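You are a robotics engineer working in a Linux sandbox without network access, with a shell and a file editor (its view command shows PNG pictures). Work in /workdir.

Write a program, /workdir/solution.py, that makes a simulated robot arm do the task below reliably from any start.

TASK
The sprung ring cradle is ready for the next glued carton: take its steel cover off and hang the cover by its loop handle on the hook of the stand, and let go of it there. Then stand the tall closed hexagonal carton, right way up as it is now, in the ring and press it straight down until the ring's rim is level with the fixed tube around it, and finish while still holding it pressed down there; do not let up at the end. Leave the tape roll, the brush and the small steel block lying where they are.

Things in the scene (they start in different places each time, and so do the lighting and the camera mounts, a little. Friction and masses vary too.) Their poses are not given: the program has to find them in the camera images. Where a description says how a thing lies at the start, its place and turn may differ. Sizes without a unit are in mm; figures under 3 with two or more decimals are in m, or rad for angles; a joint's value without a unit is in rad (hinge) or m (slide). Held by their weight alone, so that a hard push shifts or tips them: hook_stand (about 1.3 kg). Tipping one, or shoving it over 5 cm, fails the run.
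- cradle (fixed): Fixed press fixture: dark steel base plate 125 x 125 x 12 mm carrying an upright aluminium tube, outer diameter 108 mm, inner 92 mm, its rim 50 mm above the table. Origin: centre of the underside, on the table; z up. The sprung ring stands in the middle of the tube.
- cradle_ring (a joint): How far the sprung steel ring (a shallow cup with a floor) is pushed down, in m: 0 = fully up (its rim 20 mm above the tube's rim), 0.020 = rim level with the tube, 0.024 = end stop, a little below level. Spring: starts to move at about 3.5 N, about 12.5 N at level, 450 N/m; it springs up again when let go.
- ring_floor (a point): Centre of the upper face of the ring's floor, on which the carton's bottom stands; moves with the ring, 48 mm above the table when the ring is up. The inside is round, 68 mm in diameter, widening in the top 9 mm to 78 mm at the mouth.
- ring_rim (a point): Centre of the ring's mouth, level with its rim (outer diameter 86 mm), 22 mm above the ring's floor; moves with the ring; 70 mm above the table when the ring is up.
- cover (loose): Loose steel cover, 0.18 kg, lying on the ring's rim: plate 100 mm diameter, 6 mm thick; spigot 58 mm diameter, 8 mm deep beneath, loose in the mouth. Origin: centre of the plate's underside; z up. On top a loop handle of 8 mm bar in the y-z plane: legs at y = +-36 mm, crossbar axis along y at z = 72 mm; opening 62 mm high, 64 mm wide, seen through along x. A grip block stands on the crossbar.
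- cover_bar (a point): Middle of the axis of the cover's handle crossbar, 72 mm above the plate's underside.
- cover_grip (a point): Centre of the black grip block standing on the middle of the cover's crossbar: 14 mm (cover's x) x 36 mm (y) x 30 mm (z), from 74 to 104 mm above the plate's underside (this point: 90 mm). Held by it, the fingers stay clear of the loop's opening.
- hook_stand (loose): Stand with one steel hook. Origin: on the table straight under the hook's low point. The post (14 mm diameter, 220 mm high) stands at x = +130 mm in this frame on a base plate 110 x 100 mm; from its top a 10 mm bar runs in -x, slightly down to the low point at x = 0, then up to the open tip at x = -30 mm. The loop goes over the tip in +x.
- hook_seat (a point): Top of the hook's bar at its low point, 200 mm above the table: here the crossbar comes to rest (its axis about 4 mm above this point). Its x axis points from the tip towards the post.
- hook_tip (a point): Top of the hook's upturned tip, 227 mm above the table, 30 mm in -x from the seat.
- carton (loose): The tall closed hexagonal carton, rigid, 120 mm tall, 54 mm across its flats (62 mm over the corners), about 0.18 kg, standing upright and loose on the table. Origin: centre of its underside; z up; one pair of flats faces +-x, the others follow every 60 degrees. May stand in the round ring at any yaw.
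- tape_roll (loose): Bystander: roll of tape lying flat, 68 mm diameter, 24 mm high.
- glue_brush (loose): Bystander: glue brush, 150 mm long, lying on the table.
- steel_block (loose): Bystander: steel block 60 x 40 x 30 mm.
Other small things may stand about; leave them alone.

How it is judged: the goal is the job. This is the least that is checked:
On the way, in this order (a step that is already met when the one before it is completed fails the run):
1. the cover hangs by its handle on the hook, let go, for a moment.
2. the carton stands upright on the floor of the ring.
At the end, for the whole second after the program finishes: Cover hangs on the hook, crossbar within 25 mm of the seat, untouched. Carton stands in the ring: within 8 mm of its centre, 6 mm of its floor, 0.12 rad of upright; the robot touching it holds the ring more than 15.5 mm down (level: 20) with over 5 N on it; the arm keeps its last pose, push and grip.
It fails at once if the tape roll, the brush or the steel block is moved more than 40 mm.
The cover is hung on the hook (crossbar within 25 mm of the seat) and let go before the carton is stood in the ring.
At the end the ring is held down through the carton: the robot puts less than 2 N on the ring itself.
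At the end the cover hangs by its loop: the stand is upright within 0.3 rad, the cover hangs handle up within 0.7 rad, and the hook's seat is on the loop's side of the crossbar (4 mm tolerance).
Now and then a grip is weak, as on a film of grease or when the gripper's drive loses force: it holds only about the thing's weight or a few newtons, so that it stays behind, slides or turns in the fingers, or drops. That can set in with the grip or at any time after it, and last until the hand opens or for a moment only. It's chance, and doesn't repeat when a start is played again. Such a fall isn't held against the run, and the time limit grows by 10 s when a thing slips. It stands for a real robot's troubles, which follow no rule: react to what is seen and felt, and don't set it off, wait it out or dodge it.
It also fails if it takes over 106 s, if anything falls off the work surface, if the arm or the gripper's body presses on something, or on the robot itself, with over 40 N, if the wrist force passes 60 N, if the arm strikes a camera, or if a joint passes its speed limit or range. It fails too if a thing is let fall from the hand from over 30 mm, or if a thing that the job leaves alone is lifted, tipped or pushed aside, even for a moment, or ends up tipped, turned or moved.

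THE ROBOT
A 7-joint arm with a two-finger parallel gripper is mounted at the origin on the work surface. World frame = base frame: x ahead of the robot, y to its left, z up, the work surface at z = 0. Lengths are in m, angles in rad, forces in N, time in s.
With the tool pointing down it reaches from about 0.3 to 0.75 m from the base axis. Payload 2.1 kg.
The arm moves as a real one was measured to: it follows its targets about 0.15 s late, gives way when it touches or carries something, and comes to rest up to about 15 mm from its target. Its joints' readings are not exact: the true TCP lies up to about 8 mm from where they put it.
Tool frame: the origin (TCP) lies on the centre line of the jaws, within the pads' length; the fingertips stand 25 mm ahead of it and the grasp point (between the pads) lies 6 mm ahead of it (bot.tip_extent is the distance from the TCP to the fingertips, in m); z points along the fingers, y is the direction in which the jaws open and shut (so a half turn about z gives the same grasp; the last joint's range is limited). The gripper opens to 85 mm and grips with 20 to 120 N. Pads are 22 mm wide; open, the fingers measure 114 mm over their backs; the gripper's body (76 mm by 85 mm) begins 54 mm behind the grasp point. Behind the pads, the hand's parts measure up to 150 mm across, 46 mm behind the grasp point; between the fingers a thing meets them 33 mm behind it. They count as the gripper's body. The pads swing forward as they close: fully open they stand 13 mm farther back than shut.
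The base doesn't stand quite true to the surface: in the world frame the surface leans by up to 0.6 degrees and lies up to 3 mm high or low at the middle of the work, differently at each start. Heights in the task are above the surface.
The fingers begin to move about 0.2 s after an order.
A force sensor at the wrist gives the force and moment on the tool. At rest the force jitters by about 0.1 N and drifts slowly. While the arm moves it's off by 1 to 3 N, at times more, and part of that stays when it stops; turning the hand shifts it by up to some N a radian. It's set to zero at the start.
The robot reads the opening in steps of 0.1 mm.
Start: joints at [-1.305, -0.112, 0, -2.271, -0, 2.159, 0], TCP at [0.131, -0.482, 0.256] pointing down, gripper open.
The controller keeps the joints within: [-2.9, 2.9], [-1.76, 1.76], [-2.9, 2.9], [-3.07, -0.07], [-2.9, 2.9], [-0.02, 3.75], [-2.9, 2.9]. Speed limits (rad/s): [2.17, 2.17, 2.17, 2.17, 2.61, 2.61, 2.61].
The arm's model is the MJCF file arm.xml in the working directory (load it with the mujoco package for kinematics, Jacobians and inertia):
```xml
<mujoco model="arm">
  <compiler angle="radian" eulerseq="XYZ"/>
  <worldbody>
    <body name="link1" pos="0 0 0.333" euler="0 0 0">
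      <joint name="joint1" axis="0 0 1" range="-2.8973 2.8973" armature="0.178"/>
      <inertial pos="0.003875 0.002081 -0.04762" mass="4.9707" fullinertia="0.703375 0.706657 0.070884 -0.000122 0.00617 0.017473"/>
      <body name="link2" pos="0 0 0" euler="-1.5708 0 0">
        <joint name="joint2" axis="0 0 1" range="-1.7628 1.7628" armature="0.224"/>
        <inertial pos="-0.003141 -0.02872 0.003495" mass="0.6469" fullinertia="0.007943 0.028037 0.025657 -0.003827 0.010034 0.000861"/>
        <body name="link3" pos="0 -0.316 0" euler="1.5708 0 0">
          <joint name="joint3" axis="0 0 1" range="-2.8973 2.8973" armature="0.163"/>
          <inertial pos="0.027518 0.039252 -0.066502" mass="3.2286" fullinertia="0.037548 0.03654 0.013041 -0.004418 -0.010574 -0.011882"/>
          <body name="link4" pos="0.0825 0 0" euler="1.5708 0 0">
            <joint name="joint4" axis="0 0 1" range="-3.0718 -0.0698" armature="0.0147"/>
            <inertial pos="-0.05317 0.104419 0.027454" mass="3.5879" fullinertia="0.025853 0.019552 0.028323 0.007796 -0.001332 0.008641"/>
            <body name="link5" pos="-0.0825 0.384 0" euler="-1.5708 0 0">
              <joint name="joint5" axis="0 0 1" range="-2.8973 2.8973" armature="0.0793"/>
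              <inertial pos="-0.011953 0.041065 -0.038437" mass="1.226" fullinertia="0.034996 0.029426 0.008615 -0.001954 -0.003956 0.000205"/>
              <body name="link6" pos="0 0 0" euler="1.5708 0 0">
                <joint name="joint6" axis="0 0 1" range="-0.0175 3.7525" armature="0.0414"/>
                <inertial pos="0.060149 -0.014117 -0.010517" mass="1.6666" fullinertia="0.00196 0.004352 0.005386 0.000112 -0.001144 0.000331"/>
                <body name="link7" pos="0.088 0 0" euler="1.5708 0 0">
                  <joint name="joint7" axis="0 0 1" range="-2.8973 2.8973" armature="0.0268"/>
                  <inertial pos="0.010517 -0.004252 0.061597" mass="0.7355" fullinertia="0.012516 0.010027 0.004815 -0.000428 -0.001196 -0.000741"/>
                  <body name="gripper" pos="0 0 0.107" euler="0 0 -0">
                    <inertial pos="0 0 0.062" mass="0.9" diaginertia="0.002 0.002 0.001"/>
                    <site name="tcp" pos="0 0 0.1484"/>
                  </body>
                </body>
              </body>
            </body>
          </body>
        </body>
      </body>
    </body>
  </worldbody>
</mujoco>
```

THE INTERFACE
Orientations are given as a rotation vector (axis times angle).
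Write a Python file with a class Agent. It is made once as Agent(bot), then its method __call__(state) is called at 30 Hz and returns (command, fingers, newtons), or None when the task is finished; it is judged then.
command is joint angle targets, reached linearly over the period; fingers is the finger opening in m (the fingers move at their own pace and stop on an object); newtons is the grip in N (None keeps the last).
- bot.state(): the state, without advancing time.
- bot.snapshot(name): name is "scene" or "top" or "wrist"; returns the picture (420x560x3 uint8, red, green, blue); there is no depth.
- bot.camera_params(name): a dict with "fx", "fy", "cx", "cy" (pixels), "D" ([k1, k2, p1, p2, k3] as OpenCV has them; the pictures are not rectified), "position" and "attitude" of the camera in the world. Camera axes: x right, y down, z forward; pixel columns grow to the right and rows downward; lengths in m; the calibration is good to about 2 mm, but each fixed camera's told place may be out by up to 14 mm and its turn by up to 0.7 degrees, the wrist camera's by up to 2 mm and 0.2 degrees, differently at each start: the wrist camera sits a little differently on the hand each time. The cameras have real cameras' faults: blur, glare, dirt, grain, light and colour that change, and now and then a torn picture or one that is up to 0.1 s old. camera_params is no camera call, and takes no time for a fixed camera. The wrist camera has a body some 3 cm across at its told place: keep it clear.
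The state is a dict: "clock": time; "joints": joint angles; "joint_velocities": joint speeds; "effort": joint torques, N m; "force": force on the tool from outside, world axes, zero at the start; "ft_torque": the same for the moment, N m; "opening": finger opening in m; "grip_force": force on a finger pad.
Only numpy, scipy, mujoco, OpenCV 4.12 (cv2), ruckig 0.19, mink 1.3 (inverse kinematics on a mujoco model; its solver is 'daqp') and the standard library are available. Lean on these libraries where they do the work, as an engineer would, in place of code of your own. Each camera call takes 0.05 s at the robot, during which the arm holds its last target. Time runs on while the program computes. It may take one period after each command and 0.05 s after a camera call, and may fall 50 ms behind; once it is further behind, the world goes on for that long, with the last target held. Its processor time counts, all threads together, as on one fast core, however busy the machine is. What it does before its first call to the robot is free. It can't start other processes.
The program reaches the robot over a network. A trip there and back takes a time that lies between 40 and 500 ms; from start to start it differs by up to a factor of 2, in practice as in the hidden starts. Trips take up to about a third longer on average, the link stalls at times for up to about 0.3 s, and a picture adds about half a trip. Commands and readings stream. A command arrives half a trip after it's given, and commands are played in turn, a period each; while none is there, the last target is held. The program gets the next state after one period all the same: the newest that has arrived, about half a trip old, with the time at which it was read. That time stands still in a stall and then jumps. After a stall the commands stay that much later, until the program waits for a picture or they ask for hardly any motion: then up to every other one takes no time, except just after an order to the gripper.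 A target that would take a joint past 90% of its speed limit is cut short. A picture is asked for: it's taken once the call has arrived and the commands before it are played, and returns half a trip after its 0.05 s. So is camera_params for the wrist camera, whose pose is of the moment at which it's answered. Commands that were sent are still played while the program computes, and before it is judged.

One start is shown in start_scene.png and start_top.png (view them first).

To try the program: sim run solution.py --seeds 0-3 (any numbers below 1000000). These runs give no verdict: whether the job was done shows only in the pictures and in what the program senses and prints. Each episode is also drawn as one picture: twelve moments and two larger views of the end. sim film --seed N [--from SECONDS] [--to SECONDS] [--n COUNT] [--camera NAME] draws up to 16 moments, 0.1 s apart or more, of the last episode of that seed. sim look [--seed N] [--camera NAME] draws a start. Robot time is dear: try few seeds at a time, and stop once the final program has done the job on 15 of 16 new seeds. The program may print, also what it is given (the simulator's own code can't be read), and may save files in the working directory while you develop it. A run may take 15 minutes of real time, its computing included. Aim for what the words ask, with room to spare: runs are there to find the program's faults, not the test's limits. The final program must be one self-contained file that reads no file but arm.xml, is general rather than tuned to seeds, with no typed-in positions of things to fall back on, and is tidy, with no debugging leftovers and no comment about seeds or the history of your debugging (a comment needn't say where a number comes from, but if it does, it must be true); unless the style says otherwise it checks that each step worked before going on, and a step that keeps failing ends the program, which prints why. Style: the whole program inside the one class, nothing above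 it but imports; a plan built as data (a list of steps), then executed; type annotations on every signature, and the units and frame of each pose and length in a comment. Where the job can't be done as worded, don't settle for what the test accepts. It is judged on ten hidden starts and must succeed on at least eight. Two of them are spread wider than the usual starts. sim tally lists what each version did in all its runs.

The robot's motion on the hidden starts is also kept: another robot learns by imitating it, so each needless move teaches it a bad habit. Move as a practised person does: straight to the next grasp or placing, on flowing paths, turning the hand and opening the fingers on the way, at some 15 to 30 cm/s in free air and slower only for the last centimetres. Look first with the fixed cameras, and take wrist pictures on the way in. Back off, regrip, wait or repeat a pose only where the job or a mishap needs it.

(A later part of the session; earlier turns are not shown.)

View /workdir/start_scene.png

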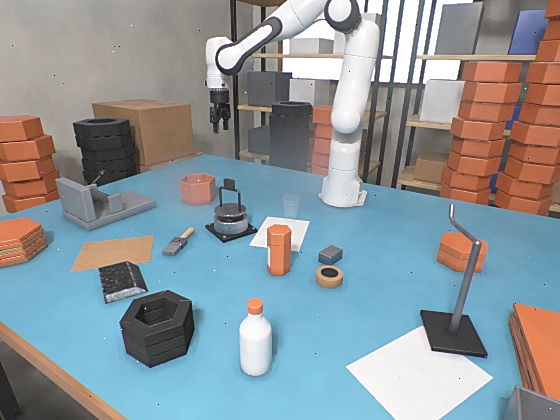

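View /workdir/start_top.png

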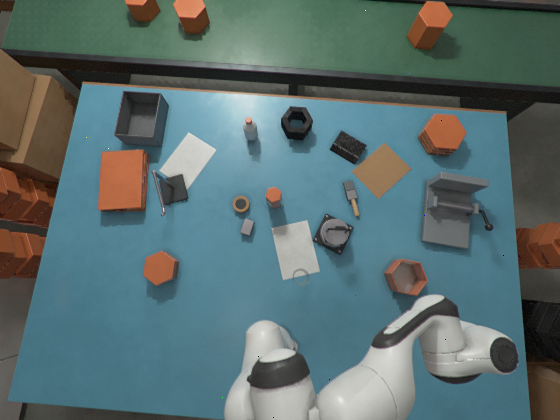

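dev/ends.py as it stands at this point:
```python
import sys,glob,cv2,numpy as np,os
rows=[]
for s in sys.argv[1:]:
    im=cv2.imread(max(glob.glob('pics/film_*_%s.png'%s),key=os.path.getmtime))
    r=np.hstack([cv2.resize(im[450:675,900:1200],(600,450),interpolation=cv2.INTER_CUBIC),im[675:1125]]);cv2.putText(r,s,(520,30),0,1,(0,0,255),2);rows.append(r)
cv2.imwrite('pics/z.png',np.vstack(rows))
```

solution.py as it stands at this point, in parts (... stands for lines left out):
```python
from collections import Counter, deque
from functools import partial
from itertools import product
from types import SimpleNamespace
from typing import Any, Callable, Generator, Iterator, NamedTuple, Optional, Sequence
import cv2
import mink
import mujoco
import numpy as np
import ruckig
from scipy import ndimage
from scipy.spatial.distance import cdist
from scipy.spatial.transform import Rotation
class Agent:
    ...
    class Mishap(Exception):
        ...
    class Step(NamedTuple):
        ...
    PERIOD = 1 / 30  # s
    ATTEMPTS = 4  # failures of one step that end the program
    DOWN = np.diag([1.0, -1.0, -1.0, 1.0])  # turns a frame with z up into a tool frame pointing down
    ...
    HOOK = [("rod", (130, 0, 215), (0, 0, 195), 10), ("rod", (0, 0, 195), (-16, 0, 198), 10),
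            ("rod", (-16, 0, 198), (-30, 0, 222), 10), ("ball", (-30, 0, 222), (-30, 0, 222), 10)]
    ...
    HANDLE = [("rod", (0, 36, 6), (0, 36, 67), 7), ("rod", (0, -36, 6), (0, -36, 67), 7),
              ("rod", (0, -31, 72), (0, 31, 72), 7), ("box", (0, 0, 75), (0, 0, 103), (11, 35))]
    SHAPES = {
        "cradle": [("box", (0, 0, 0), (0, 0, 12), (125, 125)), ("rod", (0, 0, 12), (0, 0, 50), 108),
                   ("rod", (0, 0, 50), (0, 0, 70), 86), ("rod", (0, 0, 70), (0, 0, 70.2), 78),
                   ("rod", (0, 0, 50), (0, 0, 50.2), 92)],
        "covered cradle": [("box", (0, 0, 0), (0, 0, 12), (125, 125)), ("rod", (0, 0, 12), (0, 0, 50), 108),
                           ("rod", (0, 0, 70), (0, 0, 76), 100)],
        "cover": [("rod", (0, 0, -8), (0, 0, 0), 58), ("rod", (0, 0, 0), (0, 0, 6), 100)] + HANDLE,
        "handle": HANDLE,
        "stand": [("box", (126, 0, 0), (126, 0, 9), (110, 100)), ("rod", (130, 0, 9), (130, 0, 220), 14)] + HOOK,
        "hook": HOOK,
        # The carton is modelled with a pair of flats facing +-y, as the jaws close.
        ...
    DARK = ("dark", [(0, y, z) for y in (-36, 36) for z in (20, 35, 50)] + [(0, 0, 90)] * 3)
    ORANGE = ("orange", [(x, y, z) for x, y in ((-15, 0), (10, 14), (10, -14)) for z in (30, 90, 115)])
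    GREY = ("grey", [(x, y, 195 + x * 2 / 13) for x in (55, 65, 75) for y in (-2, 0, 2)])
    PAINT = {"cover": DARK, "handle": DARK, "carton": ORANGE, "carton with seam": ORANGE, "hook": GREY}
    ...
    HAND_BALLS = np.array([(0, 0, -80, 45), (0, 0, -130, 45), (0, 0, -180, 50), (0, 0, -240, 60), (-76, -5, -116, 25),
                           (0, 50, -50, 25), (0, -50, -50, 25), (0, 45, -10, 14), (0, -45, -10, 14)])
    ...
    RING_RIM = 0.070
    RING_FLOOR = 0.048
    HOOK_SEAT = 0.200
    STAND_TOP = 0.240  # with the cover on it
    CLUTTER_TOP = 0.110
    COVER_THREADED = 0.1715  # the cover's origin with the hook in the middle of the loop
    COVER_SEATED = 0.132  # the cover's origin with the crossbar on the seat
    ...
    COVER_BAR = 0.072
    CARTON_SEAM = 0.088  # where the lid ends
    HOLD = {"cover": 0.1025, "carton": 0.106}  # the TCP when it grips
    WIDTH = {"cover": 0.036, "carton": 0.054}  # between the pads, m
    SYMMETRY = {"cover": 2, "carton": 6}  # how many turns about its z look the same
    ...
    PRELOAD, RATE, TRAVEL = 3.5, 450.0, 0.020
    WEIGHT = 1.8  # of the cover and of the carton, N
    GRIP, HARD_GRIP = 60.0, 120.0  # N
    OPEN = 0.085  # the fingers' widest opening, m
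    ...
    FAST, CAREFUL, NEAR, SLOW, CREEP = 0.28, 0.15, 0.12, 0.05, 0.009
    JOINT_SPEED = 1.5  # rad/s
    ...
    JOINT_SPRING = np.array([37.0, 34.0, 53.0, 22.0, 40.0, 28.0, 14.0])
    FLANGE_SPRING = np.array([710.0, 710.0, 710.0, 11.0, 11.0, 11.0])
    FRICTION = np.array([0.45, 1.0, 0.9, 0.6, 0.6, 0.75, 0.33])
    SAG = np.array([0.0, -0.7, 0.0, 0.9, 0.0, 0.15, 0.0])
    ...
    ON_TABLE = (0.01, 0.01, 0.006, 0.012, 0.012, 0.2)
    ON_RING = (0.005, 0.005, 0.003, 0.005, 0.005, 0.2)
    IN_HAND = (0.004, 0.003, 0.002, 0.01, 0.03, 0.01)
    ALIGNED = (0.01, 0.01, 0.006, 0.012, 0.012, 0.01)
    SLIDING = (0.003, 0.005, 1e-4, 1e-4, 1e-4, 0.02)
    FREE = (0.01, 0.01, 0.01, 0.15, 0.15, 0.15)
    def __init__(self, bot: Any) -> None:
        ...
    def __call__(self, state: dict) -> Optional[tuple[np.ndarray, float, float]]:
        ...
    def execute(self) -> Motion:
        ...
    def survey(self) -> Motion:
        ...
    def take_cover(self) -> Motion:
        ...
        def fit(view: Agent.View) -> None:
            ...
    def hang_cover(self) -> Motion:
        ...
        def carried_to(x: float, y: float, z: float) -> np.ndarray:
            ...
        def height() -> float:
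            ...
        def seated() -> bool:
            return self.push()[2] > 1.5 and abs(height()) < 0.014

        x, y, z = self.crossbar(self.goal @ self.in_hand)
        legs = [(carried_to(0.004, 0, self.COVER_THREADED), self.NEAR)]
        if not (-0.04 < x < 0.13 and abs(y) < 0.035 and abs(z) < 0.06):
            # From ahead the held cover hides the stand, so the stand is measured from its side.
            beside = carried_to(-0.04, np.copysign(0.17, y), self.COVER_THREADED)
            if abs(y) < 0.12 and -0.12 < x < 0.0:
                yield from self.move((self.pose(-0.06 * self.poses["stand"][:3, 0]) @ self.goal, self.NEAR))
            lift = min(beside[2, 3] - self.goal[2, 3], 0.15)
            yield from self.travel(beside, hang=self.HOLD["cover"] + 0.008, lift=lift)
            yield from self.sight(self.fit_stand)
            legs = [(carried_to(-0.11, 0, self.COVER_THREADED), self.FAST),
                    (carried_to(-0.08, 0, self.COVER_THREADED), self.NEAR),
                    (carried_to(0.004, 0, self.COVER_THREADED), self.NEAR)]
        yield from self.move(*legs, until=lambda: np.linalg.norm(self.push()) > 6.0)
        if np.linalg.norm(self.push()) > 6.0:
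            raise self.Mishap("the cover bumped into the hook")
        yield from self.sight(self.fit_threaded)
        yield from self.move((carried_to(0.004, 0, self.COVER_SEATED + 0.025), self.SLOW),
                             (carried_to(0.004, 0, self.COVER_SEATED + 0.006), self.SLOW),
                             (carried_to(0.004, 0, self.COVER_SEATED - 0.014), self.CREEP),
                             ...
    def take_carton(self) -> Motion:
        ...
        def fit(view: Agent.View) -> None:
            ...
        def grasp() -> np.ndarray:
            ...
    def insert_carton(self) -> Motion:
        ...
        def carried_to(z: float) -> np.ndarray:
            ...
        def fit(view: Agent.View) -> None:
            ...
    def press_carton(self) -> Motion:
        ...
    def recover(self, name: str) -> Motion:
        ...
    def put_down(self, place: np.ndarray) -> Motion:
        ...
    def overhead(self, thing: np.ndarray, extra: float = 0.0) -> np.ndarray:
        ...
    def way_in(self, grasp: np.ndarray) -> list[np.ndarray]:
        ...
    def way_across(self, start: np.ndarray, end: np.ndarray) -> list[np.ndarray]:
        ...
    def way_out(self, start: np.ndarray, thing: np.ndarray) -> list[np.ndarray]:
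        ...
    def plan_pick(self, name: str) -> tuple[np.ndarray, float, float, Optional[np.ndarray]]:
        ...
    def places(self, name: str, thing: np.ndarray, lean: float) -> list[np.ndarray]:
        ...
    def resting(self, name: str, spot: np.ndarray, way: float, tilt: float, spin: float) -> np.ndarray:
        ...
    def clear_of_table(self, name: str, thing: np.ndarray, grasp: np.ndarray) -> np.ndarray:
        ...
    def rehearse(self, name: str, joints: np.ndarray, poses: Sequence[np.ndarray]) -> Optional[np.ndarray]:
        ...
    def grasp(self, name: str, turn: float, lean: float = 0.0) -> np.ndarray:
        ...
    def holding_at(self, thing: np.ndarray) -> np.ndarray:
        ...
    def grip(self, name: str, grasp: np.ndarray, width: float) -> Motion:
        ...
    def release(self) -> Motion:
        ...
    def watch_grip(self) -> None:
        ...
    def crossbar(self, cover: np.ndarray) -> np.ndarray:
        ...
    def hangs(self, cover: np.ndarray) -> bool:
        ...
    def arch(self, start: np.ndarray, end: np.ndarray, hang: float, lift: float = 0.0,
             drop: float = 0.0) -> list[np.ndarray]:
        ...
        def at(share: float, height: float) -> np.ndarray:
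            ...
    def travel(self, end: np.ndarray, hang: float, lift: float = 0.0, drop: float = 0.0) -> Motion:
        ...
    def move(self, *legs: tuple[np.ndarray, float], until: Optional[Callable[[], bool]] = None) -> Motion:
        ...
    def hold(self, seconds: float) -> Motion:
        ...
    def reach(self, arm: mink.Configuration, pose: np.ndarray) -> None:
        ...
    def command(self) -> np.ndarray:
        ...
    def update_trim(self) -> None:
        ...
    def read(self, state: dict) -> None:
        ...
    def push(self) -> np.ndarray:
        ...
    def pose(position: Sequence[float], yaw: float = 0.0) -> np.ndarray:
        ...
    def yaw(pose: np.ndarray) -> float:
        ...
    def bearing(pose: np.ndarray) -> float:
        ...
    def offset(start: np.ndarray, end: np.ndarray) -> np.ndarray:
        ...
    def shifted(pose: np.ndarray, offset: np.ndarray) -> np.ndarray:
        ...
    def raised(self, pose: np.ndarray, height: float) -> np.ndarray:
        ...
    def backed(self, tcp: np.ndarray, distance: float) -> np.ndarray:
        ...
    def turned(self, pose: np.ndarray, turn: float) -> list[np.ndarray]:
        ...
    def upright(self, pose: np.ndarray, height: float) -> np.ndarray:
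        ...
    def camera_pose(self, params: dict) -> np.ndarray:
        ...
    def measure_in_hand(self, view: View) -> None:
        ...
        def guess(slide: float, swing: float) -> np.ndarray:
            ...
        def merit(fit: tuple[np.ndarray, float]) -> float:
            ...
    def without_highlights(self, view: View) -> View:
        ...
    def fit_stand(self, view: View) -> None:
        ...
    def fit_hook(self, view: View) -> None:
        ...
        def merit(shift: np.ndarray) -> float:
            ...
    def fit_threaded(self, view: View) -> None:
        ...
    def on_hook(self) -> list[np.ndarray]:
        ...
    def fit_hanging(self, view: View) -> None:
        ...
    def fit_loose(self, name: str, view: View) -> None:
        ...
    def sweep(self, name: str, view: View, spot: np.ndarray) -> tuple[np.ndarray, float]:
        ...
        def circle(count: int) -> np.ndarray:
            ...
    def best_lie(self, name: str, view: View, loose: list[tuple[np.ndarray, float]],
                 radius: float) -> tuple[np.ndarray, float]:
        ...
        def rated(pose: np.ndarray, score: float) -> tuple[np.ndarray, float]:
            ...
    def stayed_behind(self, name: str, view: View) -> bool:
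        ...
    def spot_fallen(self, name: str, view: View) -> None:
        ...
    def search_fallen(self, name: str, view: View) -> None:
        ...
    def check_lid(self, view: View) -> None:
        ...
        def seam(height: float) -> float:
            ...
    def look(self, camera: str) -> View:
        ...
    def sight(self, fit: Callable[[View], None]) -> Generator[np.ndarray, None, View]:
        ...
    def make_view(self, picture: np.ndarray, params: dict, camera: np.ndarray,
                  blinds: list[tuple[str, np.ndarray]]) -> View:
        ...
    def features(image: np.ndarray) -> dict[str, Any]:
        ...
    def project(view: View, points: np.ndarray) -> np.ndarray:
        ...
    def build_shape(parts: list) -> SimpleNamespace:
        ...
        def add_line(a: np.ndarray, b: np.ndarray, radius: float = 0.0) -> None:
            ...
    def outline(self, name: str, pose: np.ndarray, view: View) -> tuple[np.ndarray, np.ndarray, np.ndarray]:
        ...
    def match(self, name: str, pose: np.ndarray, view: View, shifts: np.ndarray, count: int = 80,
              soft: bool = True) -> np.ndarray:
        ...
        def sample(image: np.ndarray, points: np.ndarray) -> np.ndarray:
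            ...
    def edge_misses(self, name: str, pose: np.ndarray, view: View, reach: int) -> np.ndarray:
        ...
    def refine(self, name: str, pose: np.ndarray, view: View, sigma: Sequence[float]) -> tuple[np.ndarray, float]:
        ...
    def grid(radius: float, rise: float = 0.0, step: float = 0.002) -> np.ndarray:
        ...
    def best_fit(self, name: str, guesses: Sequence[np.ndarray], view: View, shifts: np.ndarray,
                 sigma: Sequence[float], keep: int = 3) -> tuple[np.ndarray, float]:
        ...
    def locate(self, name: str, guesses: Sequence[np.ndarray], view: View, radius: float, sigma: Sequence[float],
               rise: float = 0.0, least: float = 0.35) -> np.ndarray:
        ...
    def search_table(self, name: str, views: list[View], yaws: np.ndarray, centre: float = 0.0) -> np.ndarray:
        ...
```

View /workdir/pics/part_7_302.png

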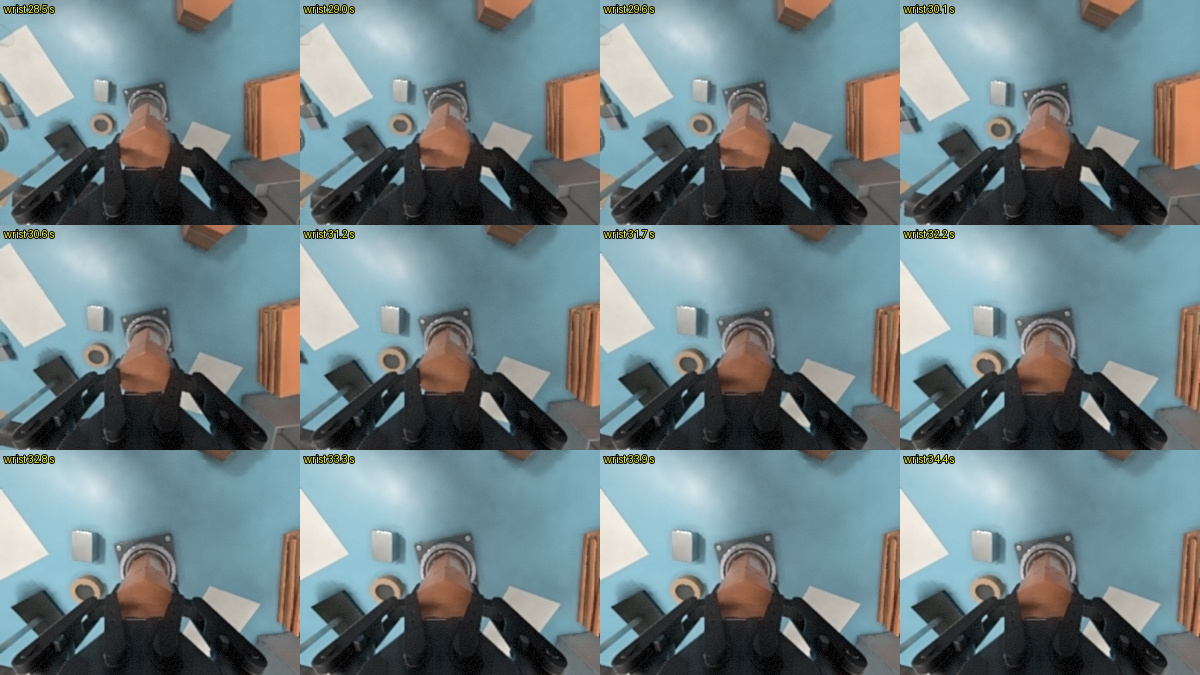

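```bash
cd /workdir && sim run solution.py --seeds 304-307 && python dev/ends.py 304 305 306 307
```

View /workdir/pics/z.png

```text
seed 304: ran (33.53 s, 3.49 s of it while the program computed)
  peaks (forces smoothed over 0.04 s; joint_speed as a share of its limit): {'wrist_N': 11.39, 'joint_speed': 0.39}
  printed:
    Done: the cover hangs 2 mm off centre on the hook, and the carton holds the ring down with 12.8 N.
seed 305: ran (40.75 s, 2.84 s of it while the program computed)
  peaks (forces smoothed over 0.04 s; joint_speed as a share of its limit): {'wrist_N': 11.58, 'joint_speed': 0.45}
  printed:
    20.3 s: could not hang the cover: the crossbar did not come to rest on the hook
    Done: the cover hangs 1 mm off centre on the hook, and the carton holds the ring down with 12.8 N.
seed 306: ran (30.94 s, 2.52 s of it while the program computed)
  peaks (forces smoothed over 0.04 s; joint_speed as a share of its limit): {'wrist_N': 10.88, 'joint_speed': 0.38}
  printed:
    Done: the cover hangs 2 mm off centre on the hook, and the carton holds the ring down with 12.6 N.
seed 307: ran (30.42 s, 2.33 s of it while the program computed)
  peaks (forces smoothed over 0.04 s; joint_speed as a share of its limit): {'wrist_N': 11.21, 'joint_speed': 0.32}
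  printed:
    Done: the cover hangs 2 mm off centre on the hook, and the carton holds the ring down with 13.3 N.
seed 304 drawn, picture: /workdir/pics/film_55_304.png
seed 305 drawn, picture: /workdir/pics/film_55_305.png
seed 306 drawn, picture: /workdir/pics/film_55_306.png
seed 307 drawn, picture: /workdir/pics/film_55_307.png
4 run
```

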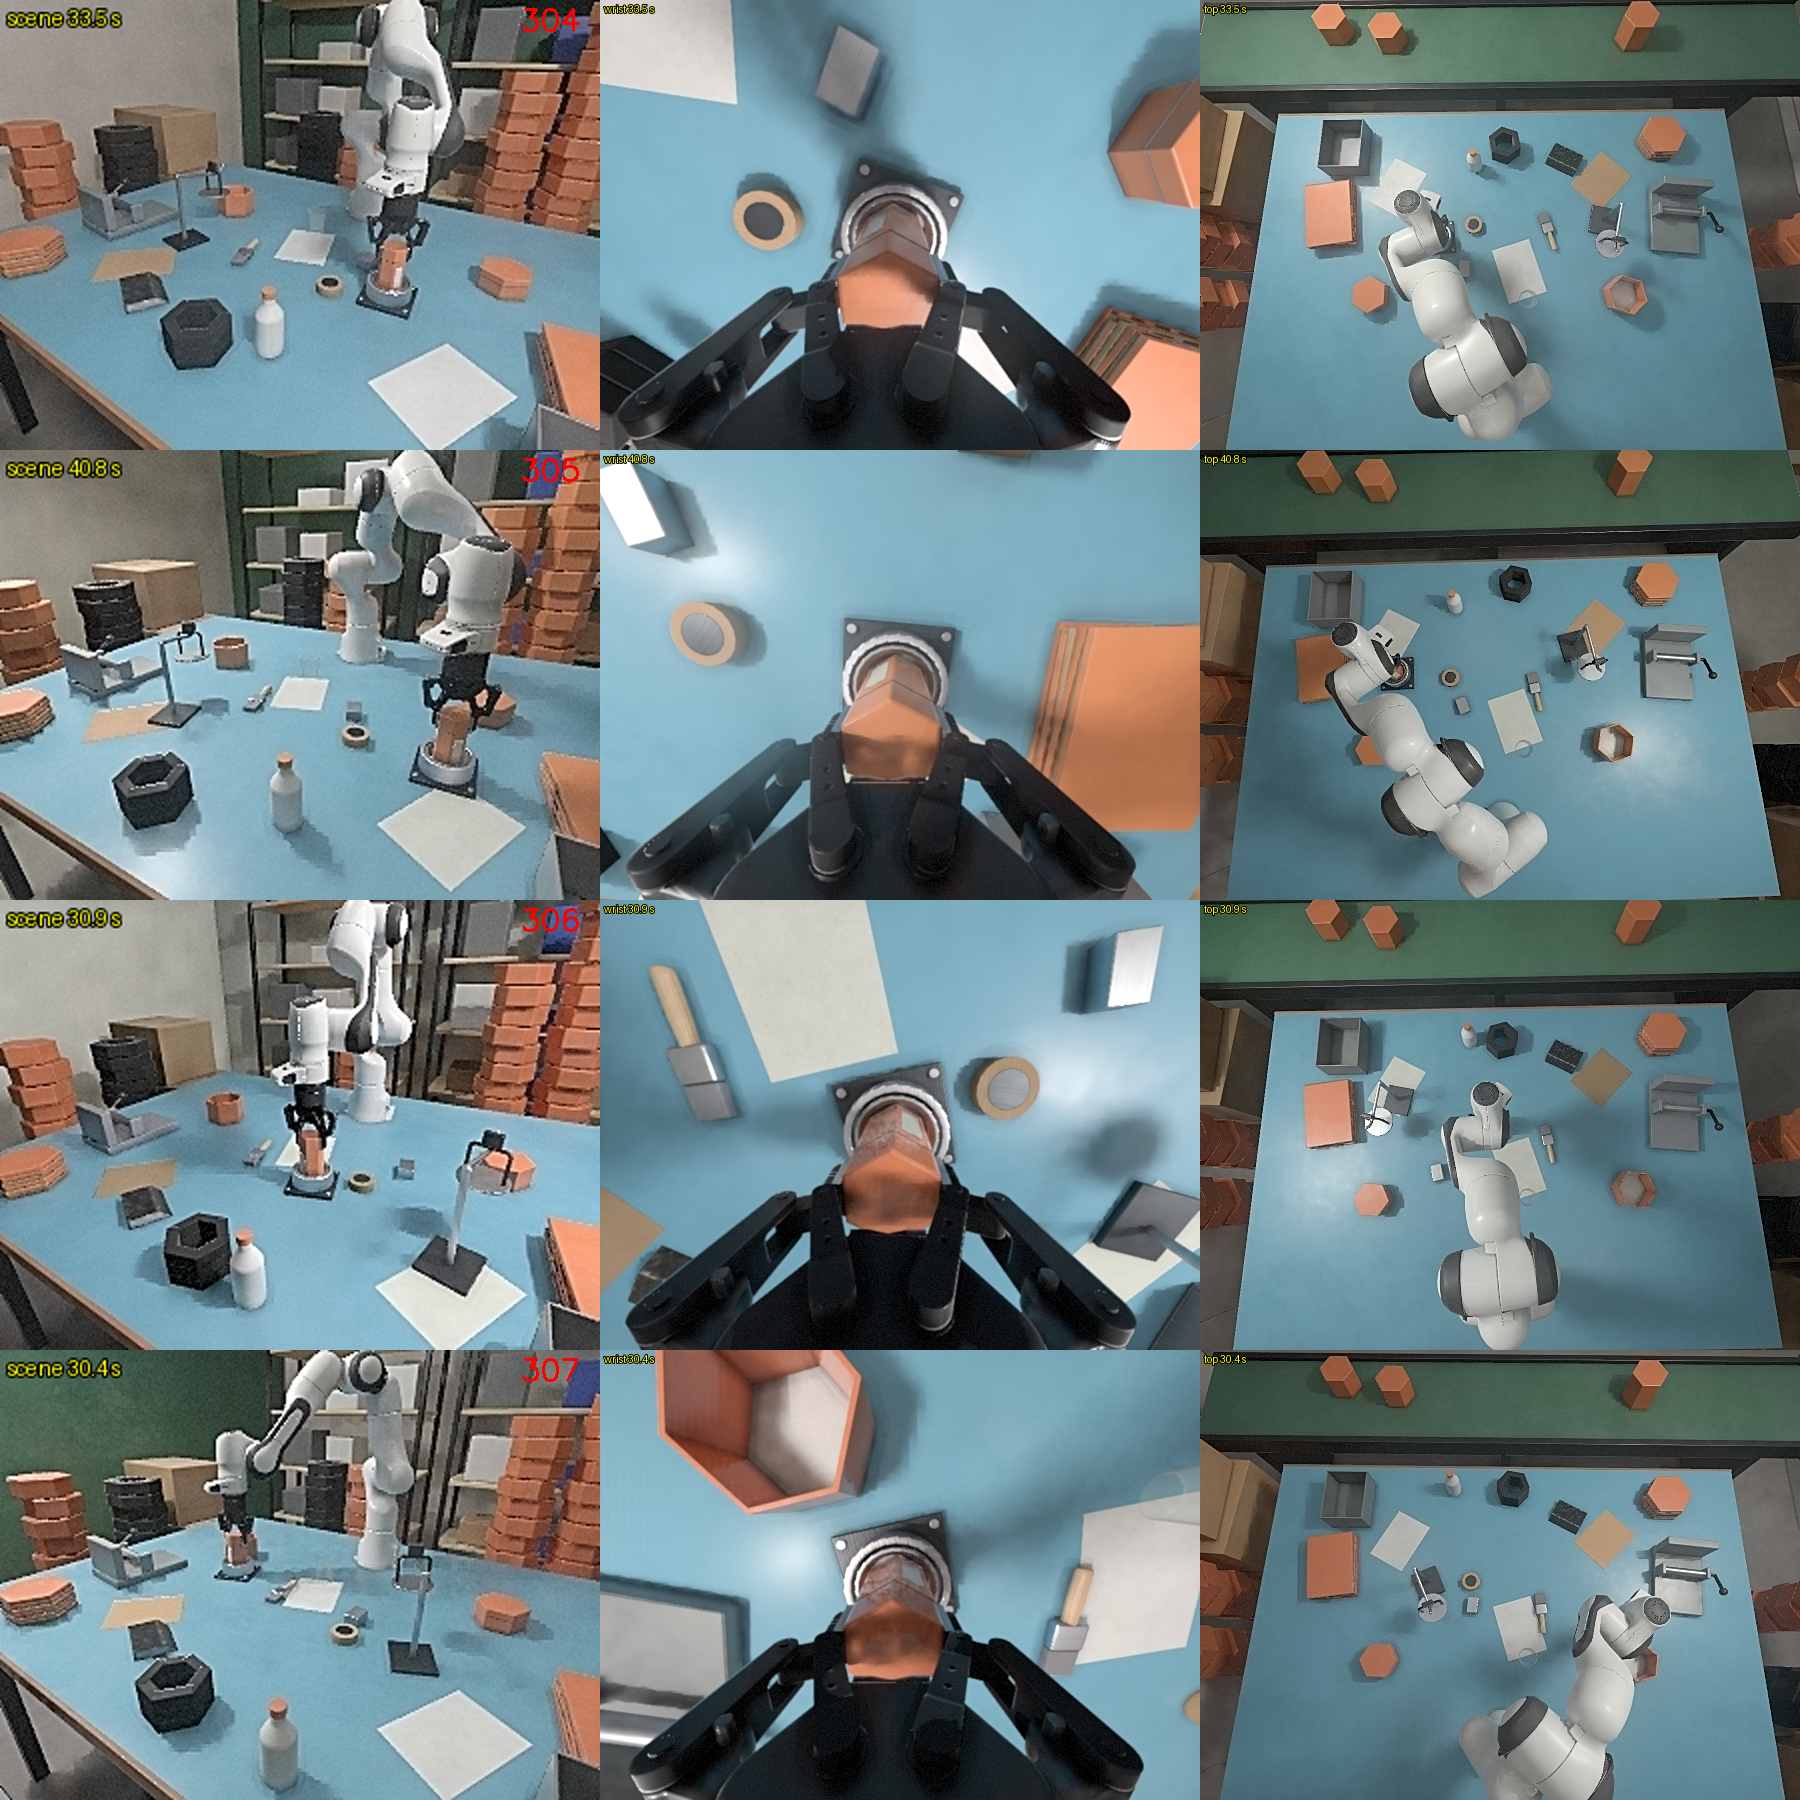

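```bash
cd /workdir && sim film --seed 305 --from 14 --to 26 --n 12 --camera wrist; python - <<'E'
import cv2,glob,os,numpy as np
f=max(glob.glob('pics/part_*_305.png'),key=os.path.getmtime);im=cv2.imread(f)
h,w=im.shape[0]//3,im.shape[1]//4
t=[cv2.resize(im[r*h+int(.3*h):r*h+int(.9*h),c*w+int(.35*w):c*w+int(.65*w)],(270,405),interpolation=cv2.INTER_CUBIC) for r in range(3) for c in range(4)]
cv2.imwrite('pics/y.png',np.vstack([np.hstack(t[:6]),np.hstack(t[6:])]))
E
sim run solution.py --seeds 308-311 && python dev/ends.py 308 309 310 311
```

View /workdir/pics/y.png

View /workdir/pics/z.png

```text
picture: /workdir/pics/part_8_305.png
seed 308: ran (30.62 s, 2.3 s of it while the program computed)
  peaks (forces smoothed over 0.04 s; joint_speed as a share of its limit): {'wrist_N': 11.01, 'joint_speed': 0.37}
  printed:
    Done: the cover hangs 2 mm off centre on the hook, and the carton holds the ring down with 13.1 N.
seed 309: ran (34.25 s, 2.52 s of it while the program computed)
  peaks (forces smoothed over 0.04 s; joint_speed as a share of its limit): {'wrist_N': 11.11, 'joint_speed': 0.4}
  printed:
    Done: the cover hangs 1 mm off centre on the hook, and the carton holds the ring down with 13.5 N.
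seed 310: ran (31.23 s, 3.62 s of it while the program computed)
  peaks (forces smoothed over 0.04 s; joint_speed as a share of its limit): {'wrist_N': 11.47, 'joint_speed': 0.36}
  printed:
    Done: the cover hangs 0 mm off centre on the hook, and the carton holds the ring down with 13.2 N.
seed 311: ran (29.78 s, 2.22 s of it while the program computed)
  peaks (forces smoothed over 0.04 s; joint_speed as a share of its limit): {'wrist_N': 11.04, 'joint_speed': 0.33}
  printed:
    Done: the cover hangs 2 mm off centre on the hook, and the carton holds the ring down with 13.2 N.
seed 308 drawn, picture: /workdir/pics/film_59_308.png
seed 309 drawn, picture: /workdir/pics/film_59_309.png
seed 310 drawn, picture: /workdir/pics/film_59_310.png
seed 311 drawn, picture: /workdir/pics/film_59_311.png
4 run
```

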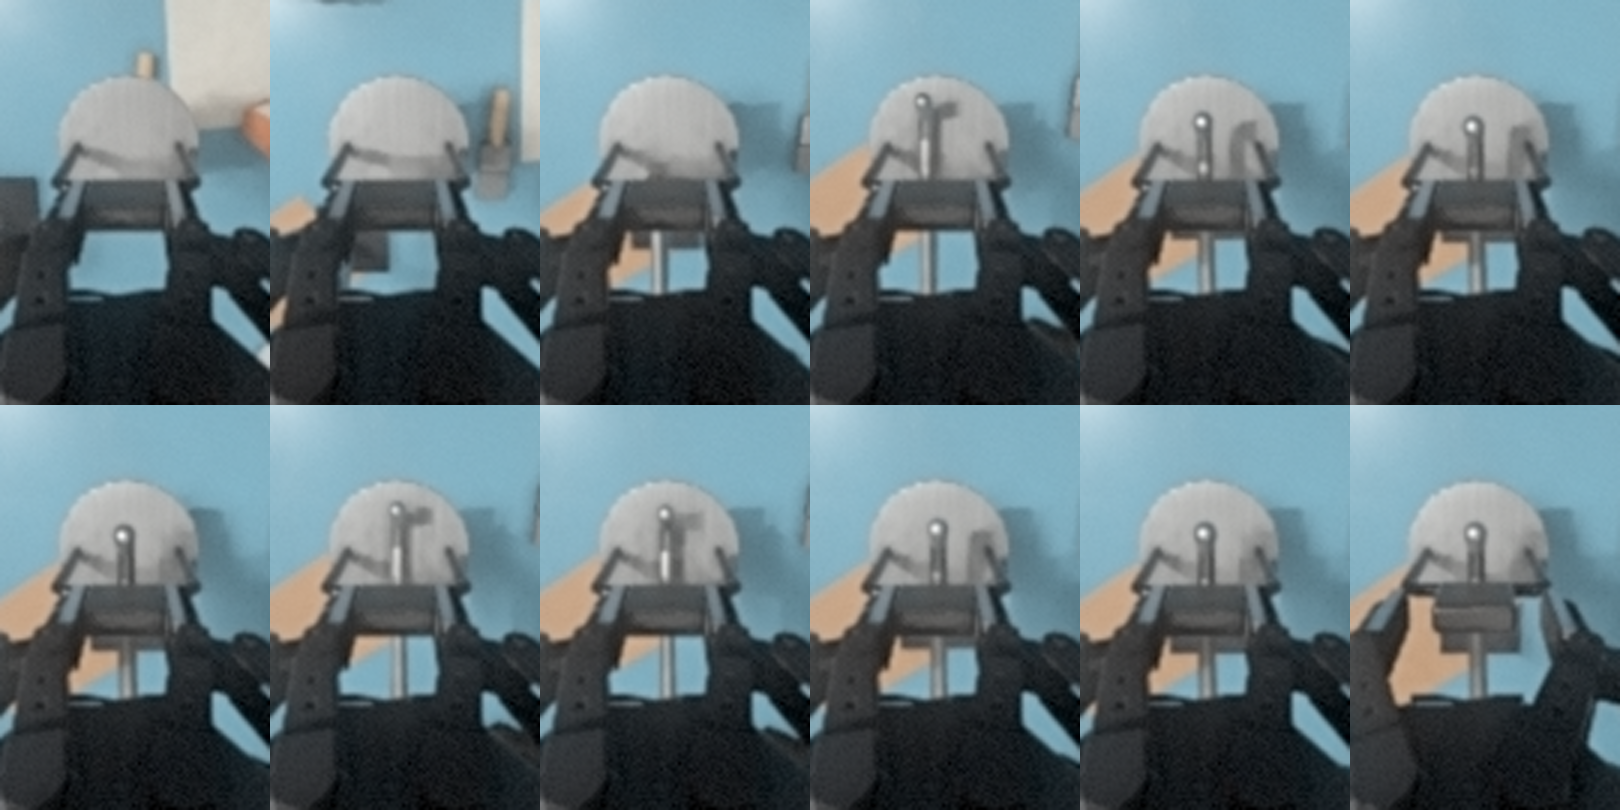

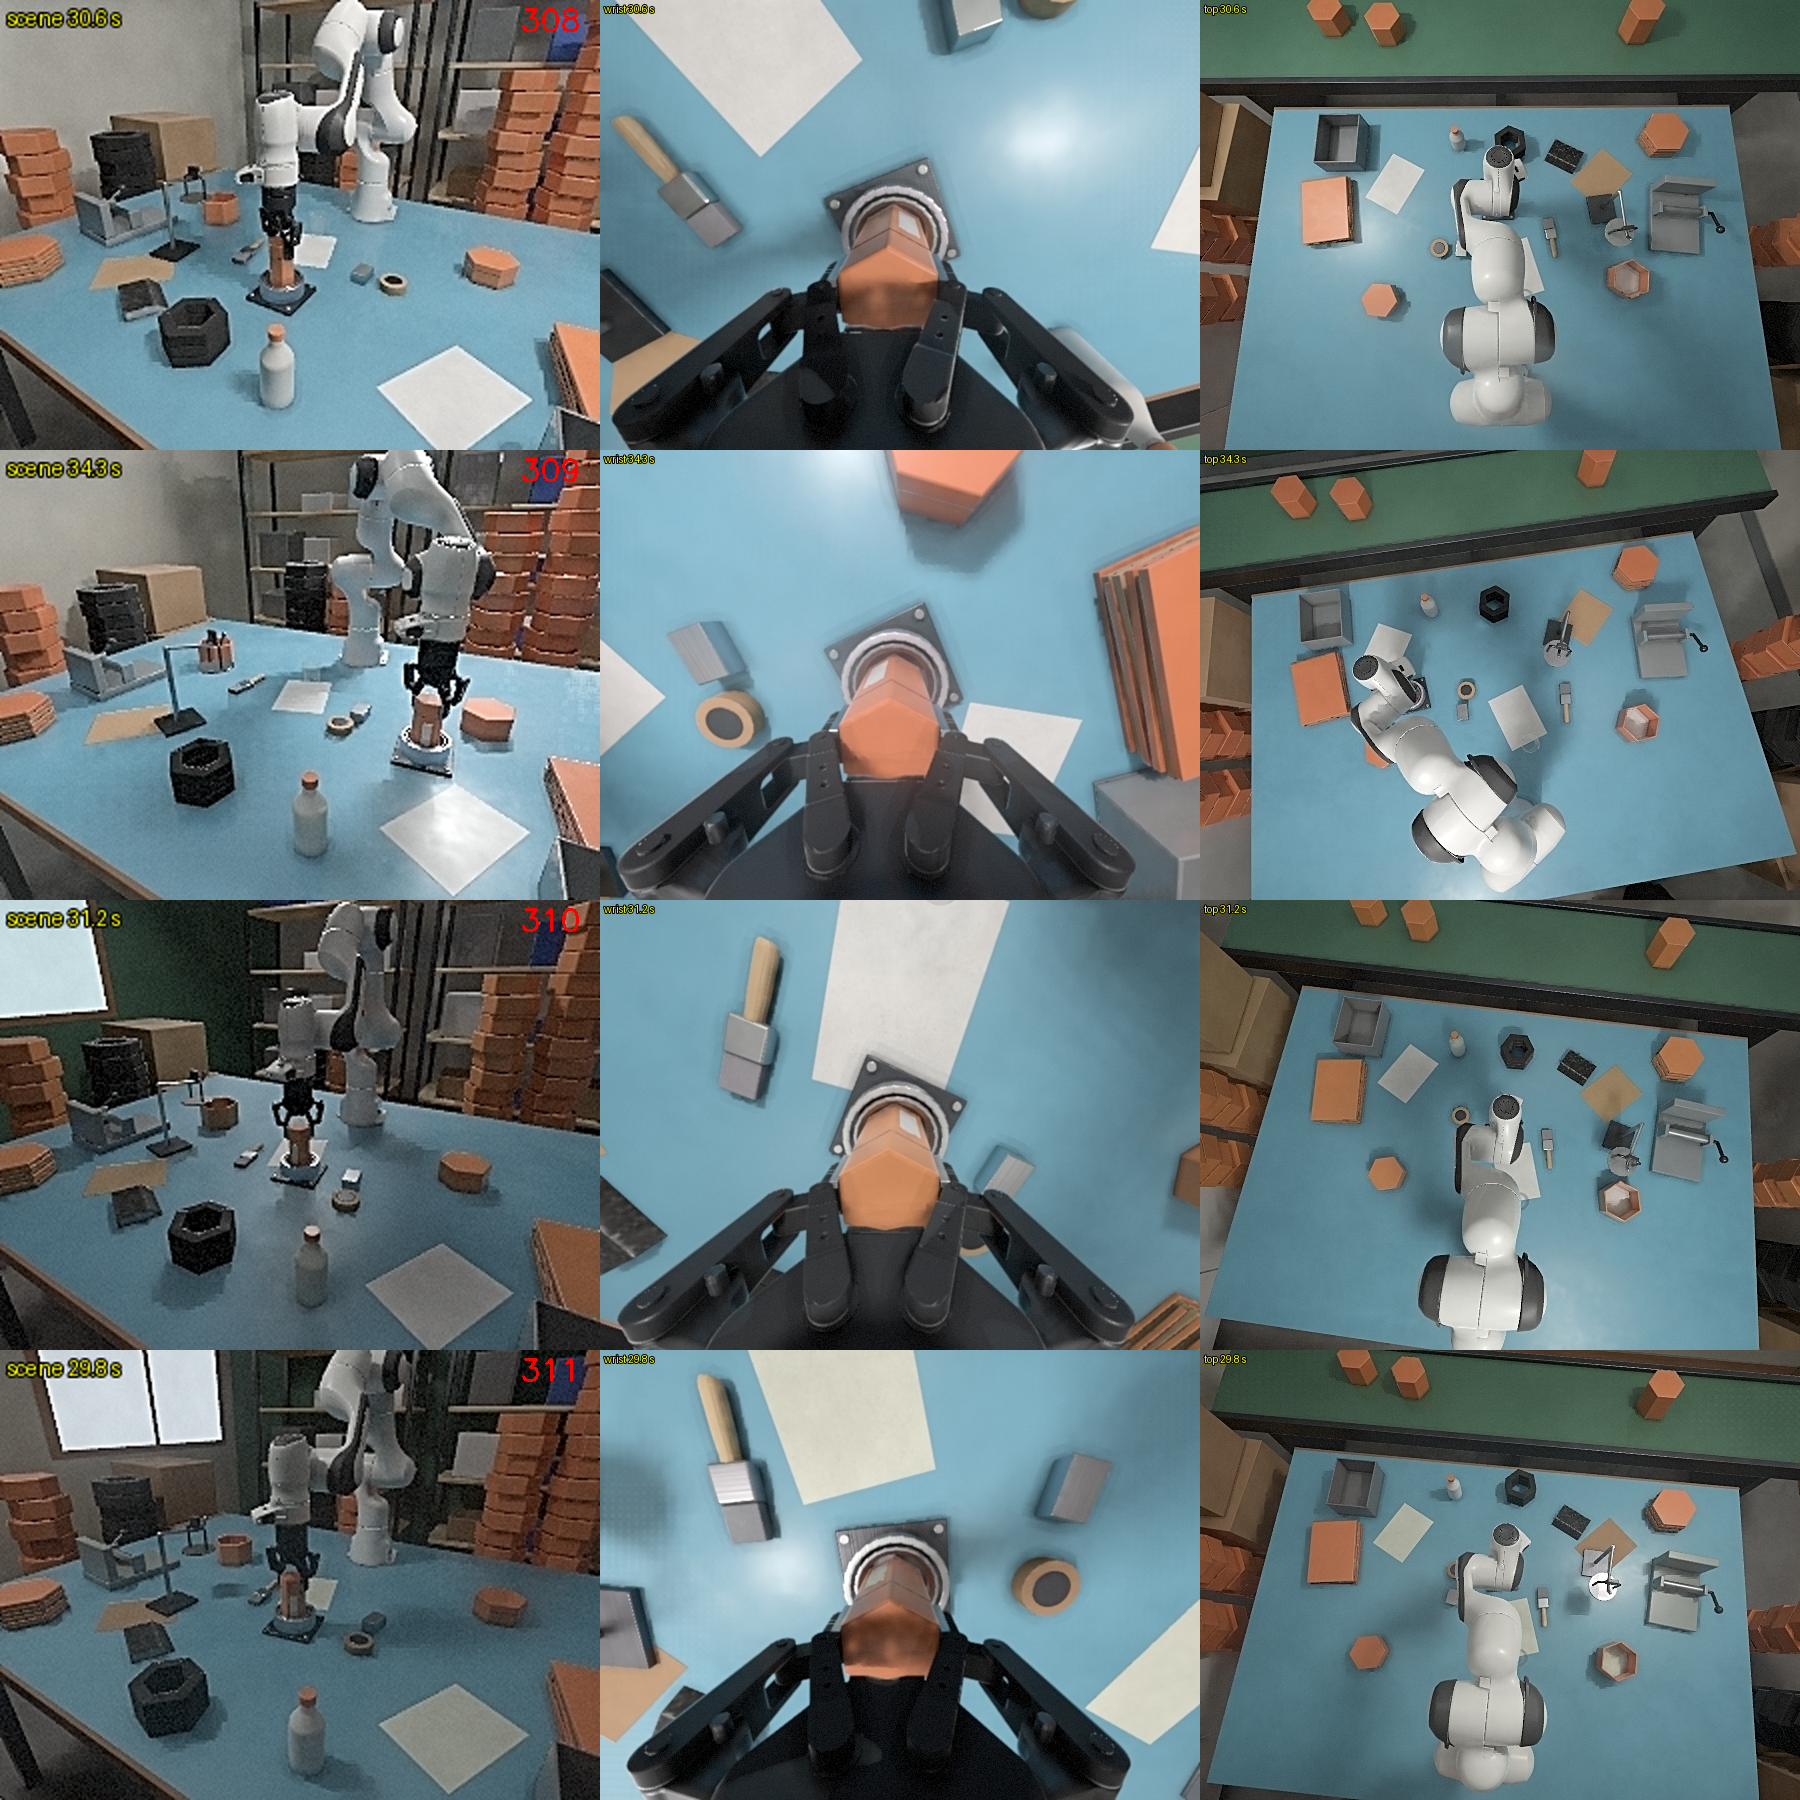

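```bash
cd /workdir && python - <<'E'
exec(open('dev/ed.py').read())
rep("self.push()[2] > 1.5 and abs(height()) < 0.014","self.push()[2] > 1.5 and -0.025 < height() < 0.014")
rep("self.COVER_SEATED - 0.014), self.CREEP)","self.COVER_SEATED - 0.025), self.CREEP)")
save()
E
diff solution.py dev/v3.py; cp solution.py dev/v4.py; sim run solution.py --seeds 400-403 && python dev/ends.py 400 401 402 403
```

View /workdir/pics/z.png

```text
242c242
<             return self.push()[2] > 1.5 and -0.025 < height() < 0.014
---
>             return self.push()[2] > 1.5 and abs(height()) < 0.014
263c263
<                              (carried_to(0.004, 0, self.COVER_SEATED - 0.025), self.CREEP),
---
>                              (carried_to(0.004, 0, self.COVER_SEATED - 0.014), self.CREEP),
seed 400: ran (36.46 s, 2.14 s of it while the program computed)
  peaks (forces smoothed over 0.04 s; joint_speed as a share of its limit): {'wrist_N': 10.92, 'joint_speed': 0.52}
  printed:
    7.9 s: could not hang the cover: the cover slipped out of the fingers
    Done: the cover hangs 1 mm off centre on the hook, and the carton holds the ring down with 12.8 N.
seed 401: ran (32.41 s, 2.5 s of it while the program computed)
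  peaks (forces smoothed over 0.04 s; joint_speed as a share of its limit): {'wrist_N': 12.64, 'joint_speed': 0.33}
  printed:
    Done: the cover hangs 1 mm off centre on the hook, and the carton holds the ring down with 13.5 N.
seed 402: ran (33.46 s, 2.73 s of it while the program computed)
  peaks (forces smoothed over 0.04 s; joint_speed as a share of its limit): {'wrist_N': 11.34, 'joint_speed': 0.4}
  printed:
    Done: the cover hangs 3 mm off centre on the hook, and the carton holds the ring down with 12.8 N.
seed 403: ran (29.22 s, 2.54 s of it while the program computed)
  peaks (forces smoothed over 0.04 s; joint_speed as a share of its limit): {'wrist_N': 11.11, 'joint_speed': 0.34}
  printed:
    Done: the cover hangs 1 mm off centre on the hook, and the carton holds the ring down with 12.9 N.
seed 400 drawn, picture: /workdir/pics/film_63_400.png
seed 401 drawn, picture: /workdir/pics/film_63_401.png
seed 402 drawn, picture: /workdir/pics/film_63_402.png
seed 403 drawn, picture: /workdir/pics/film_63_403.png
4 run
```

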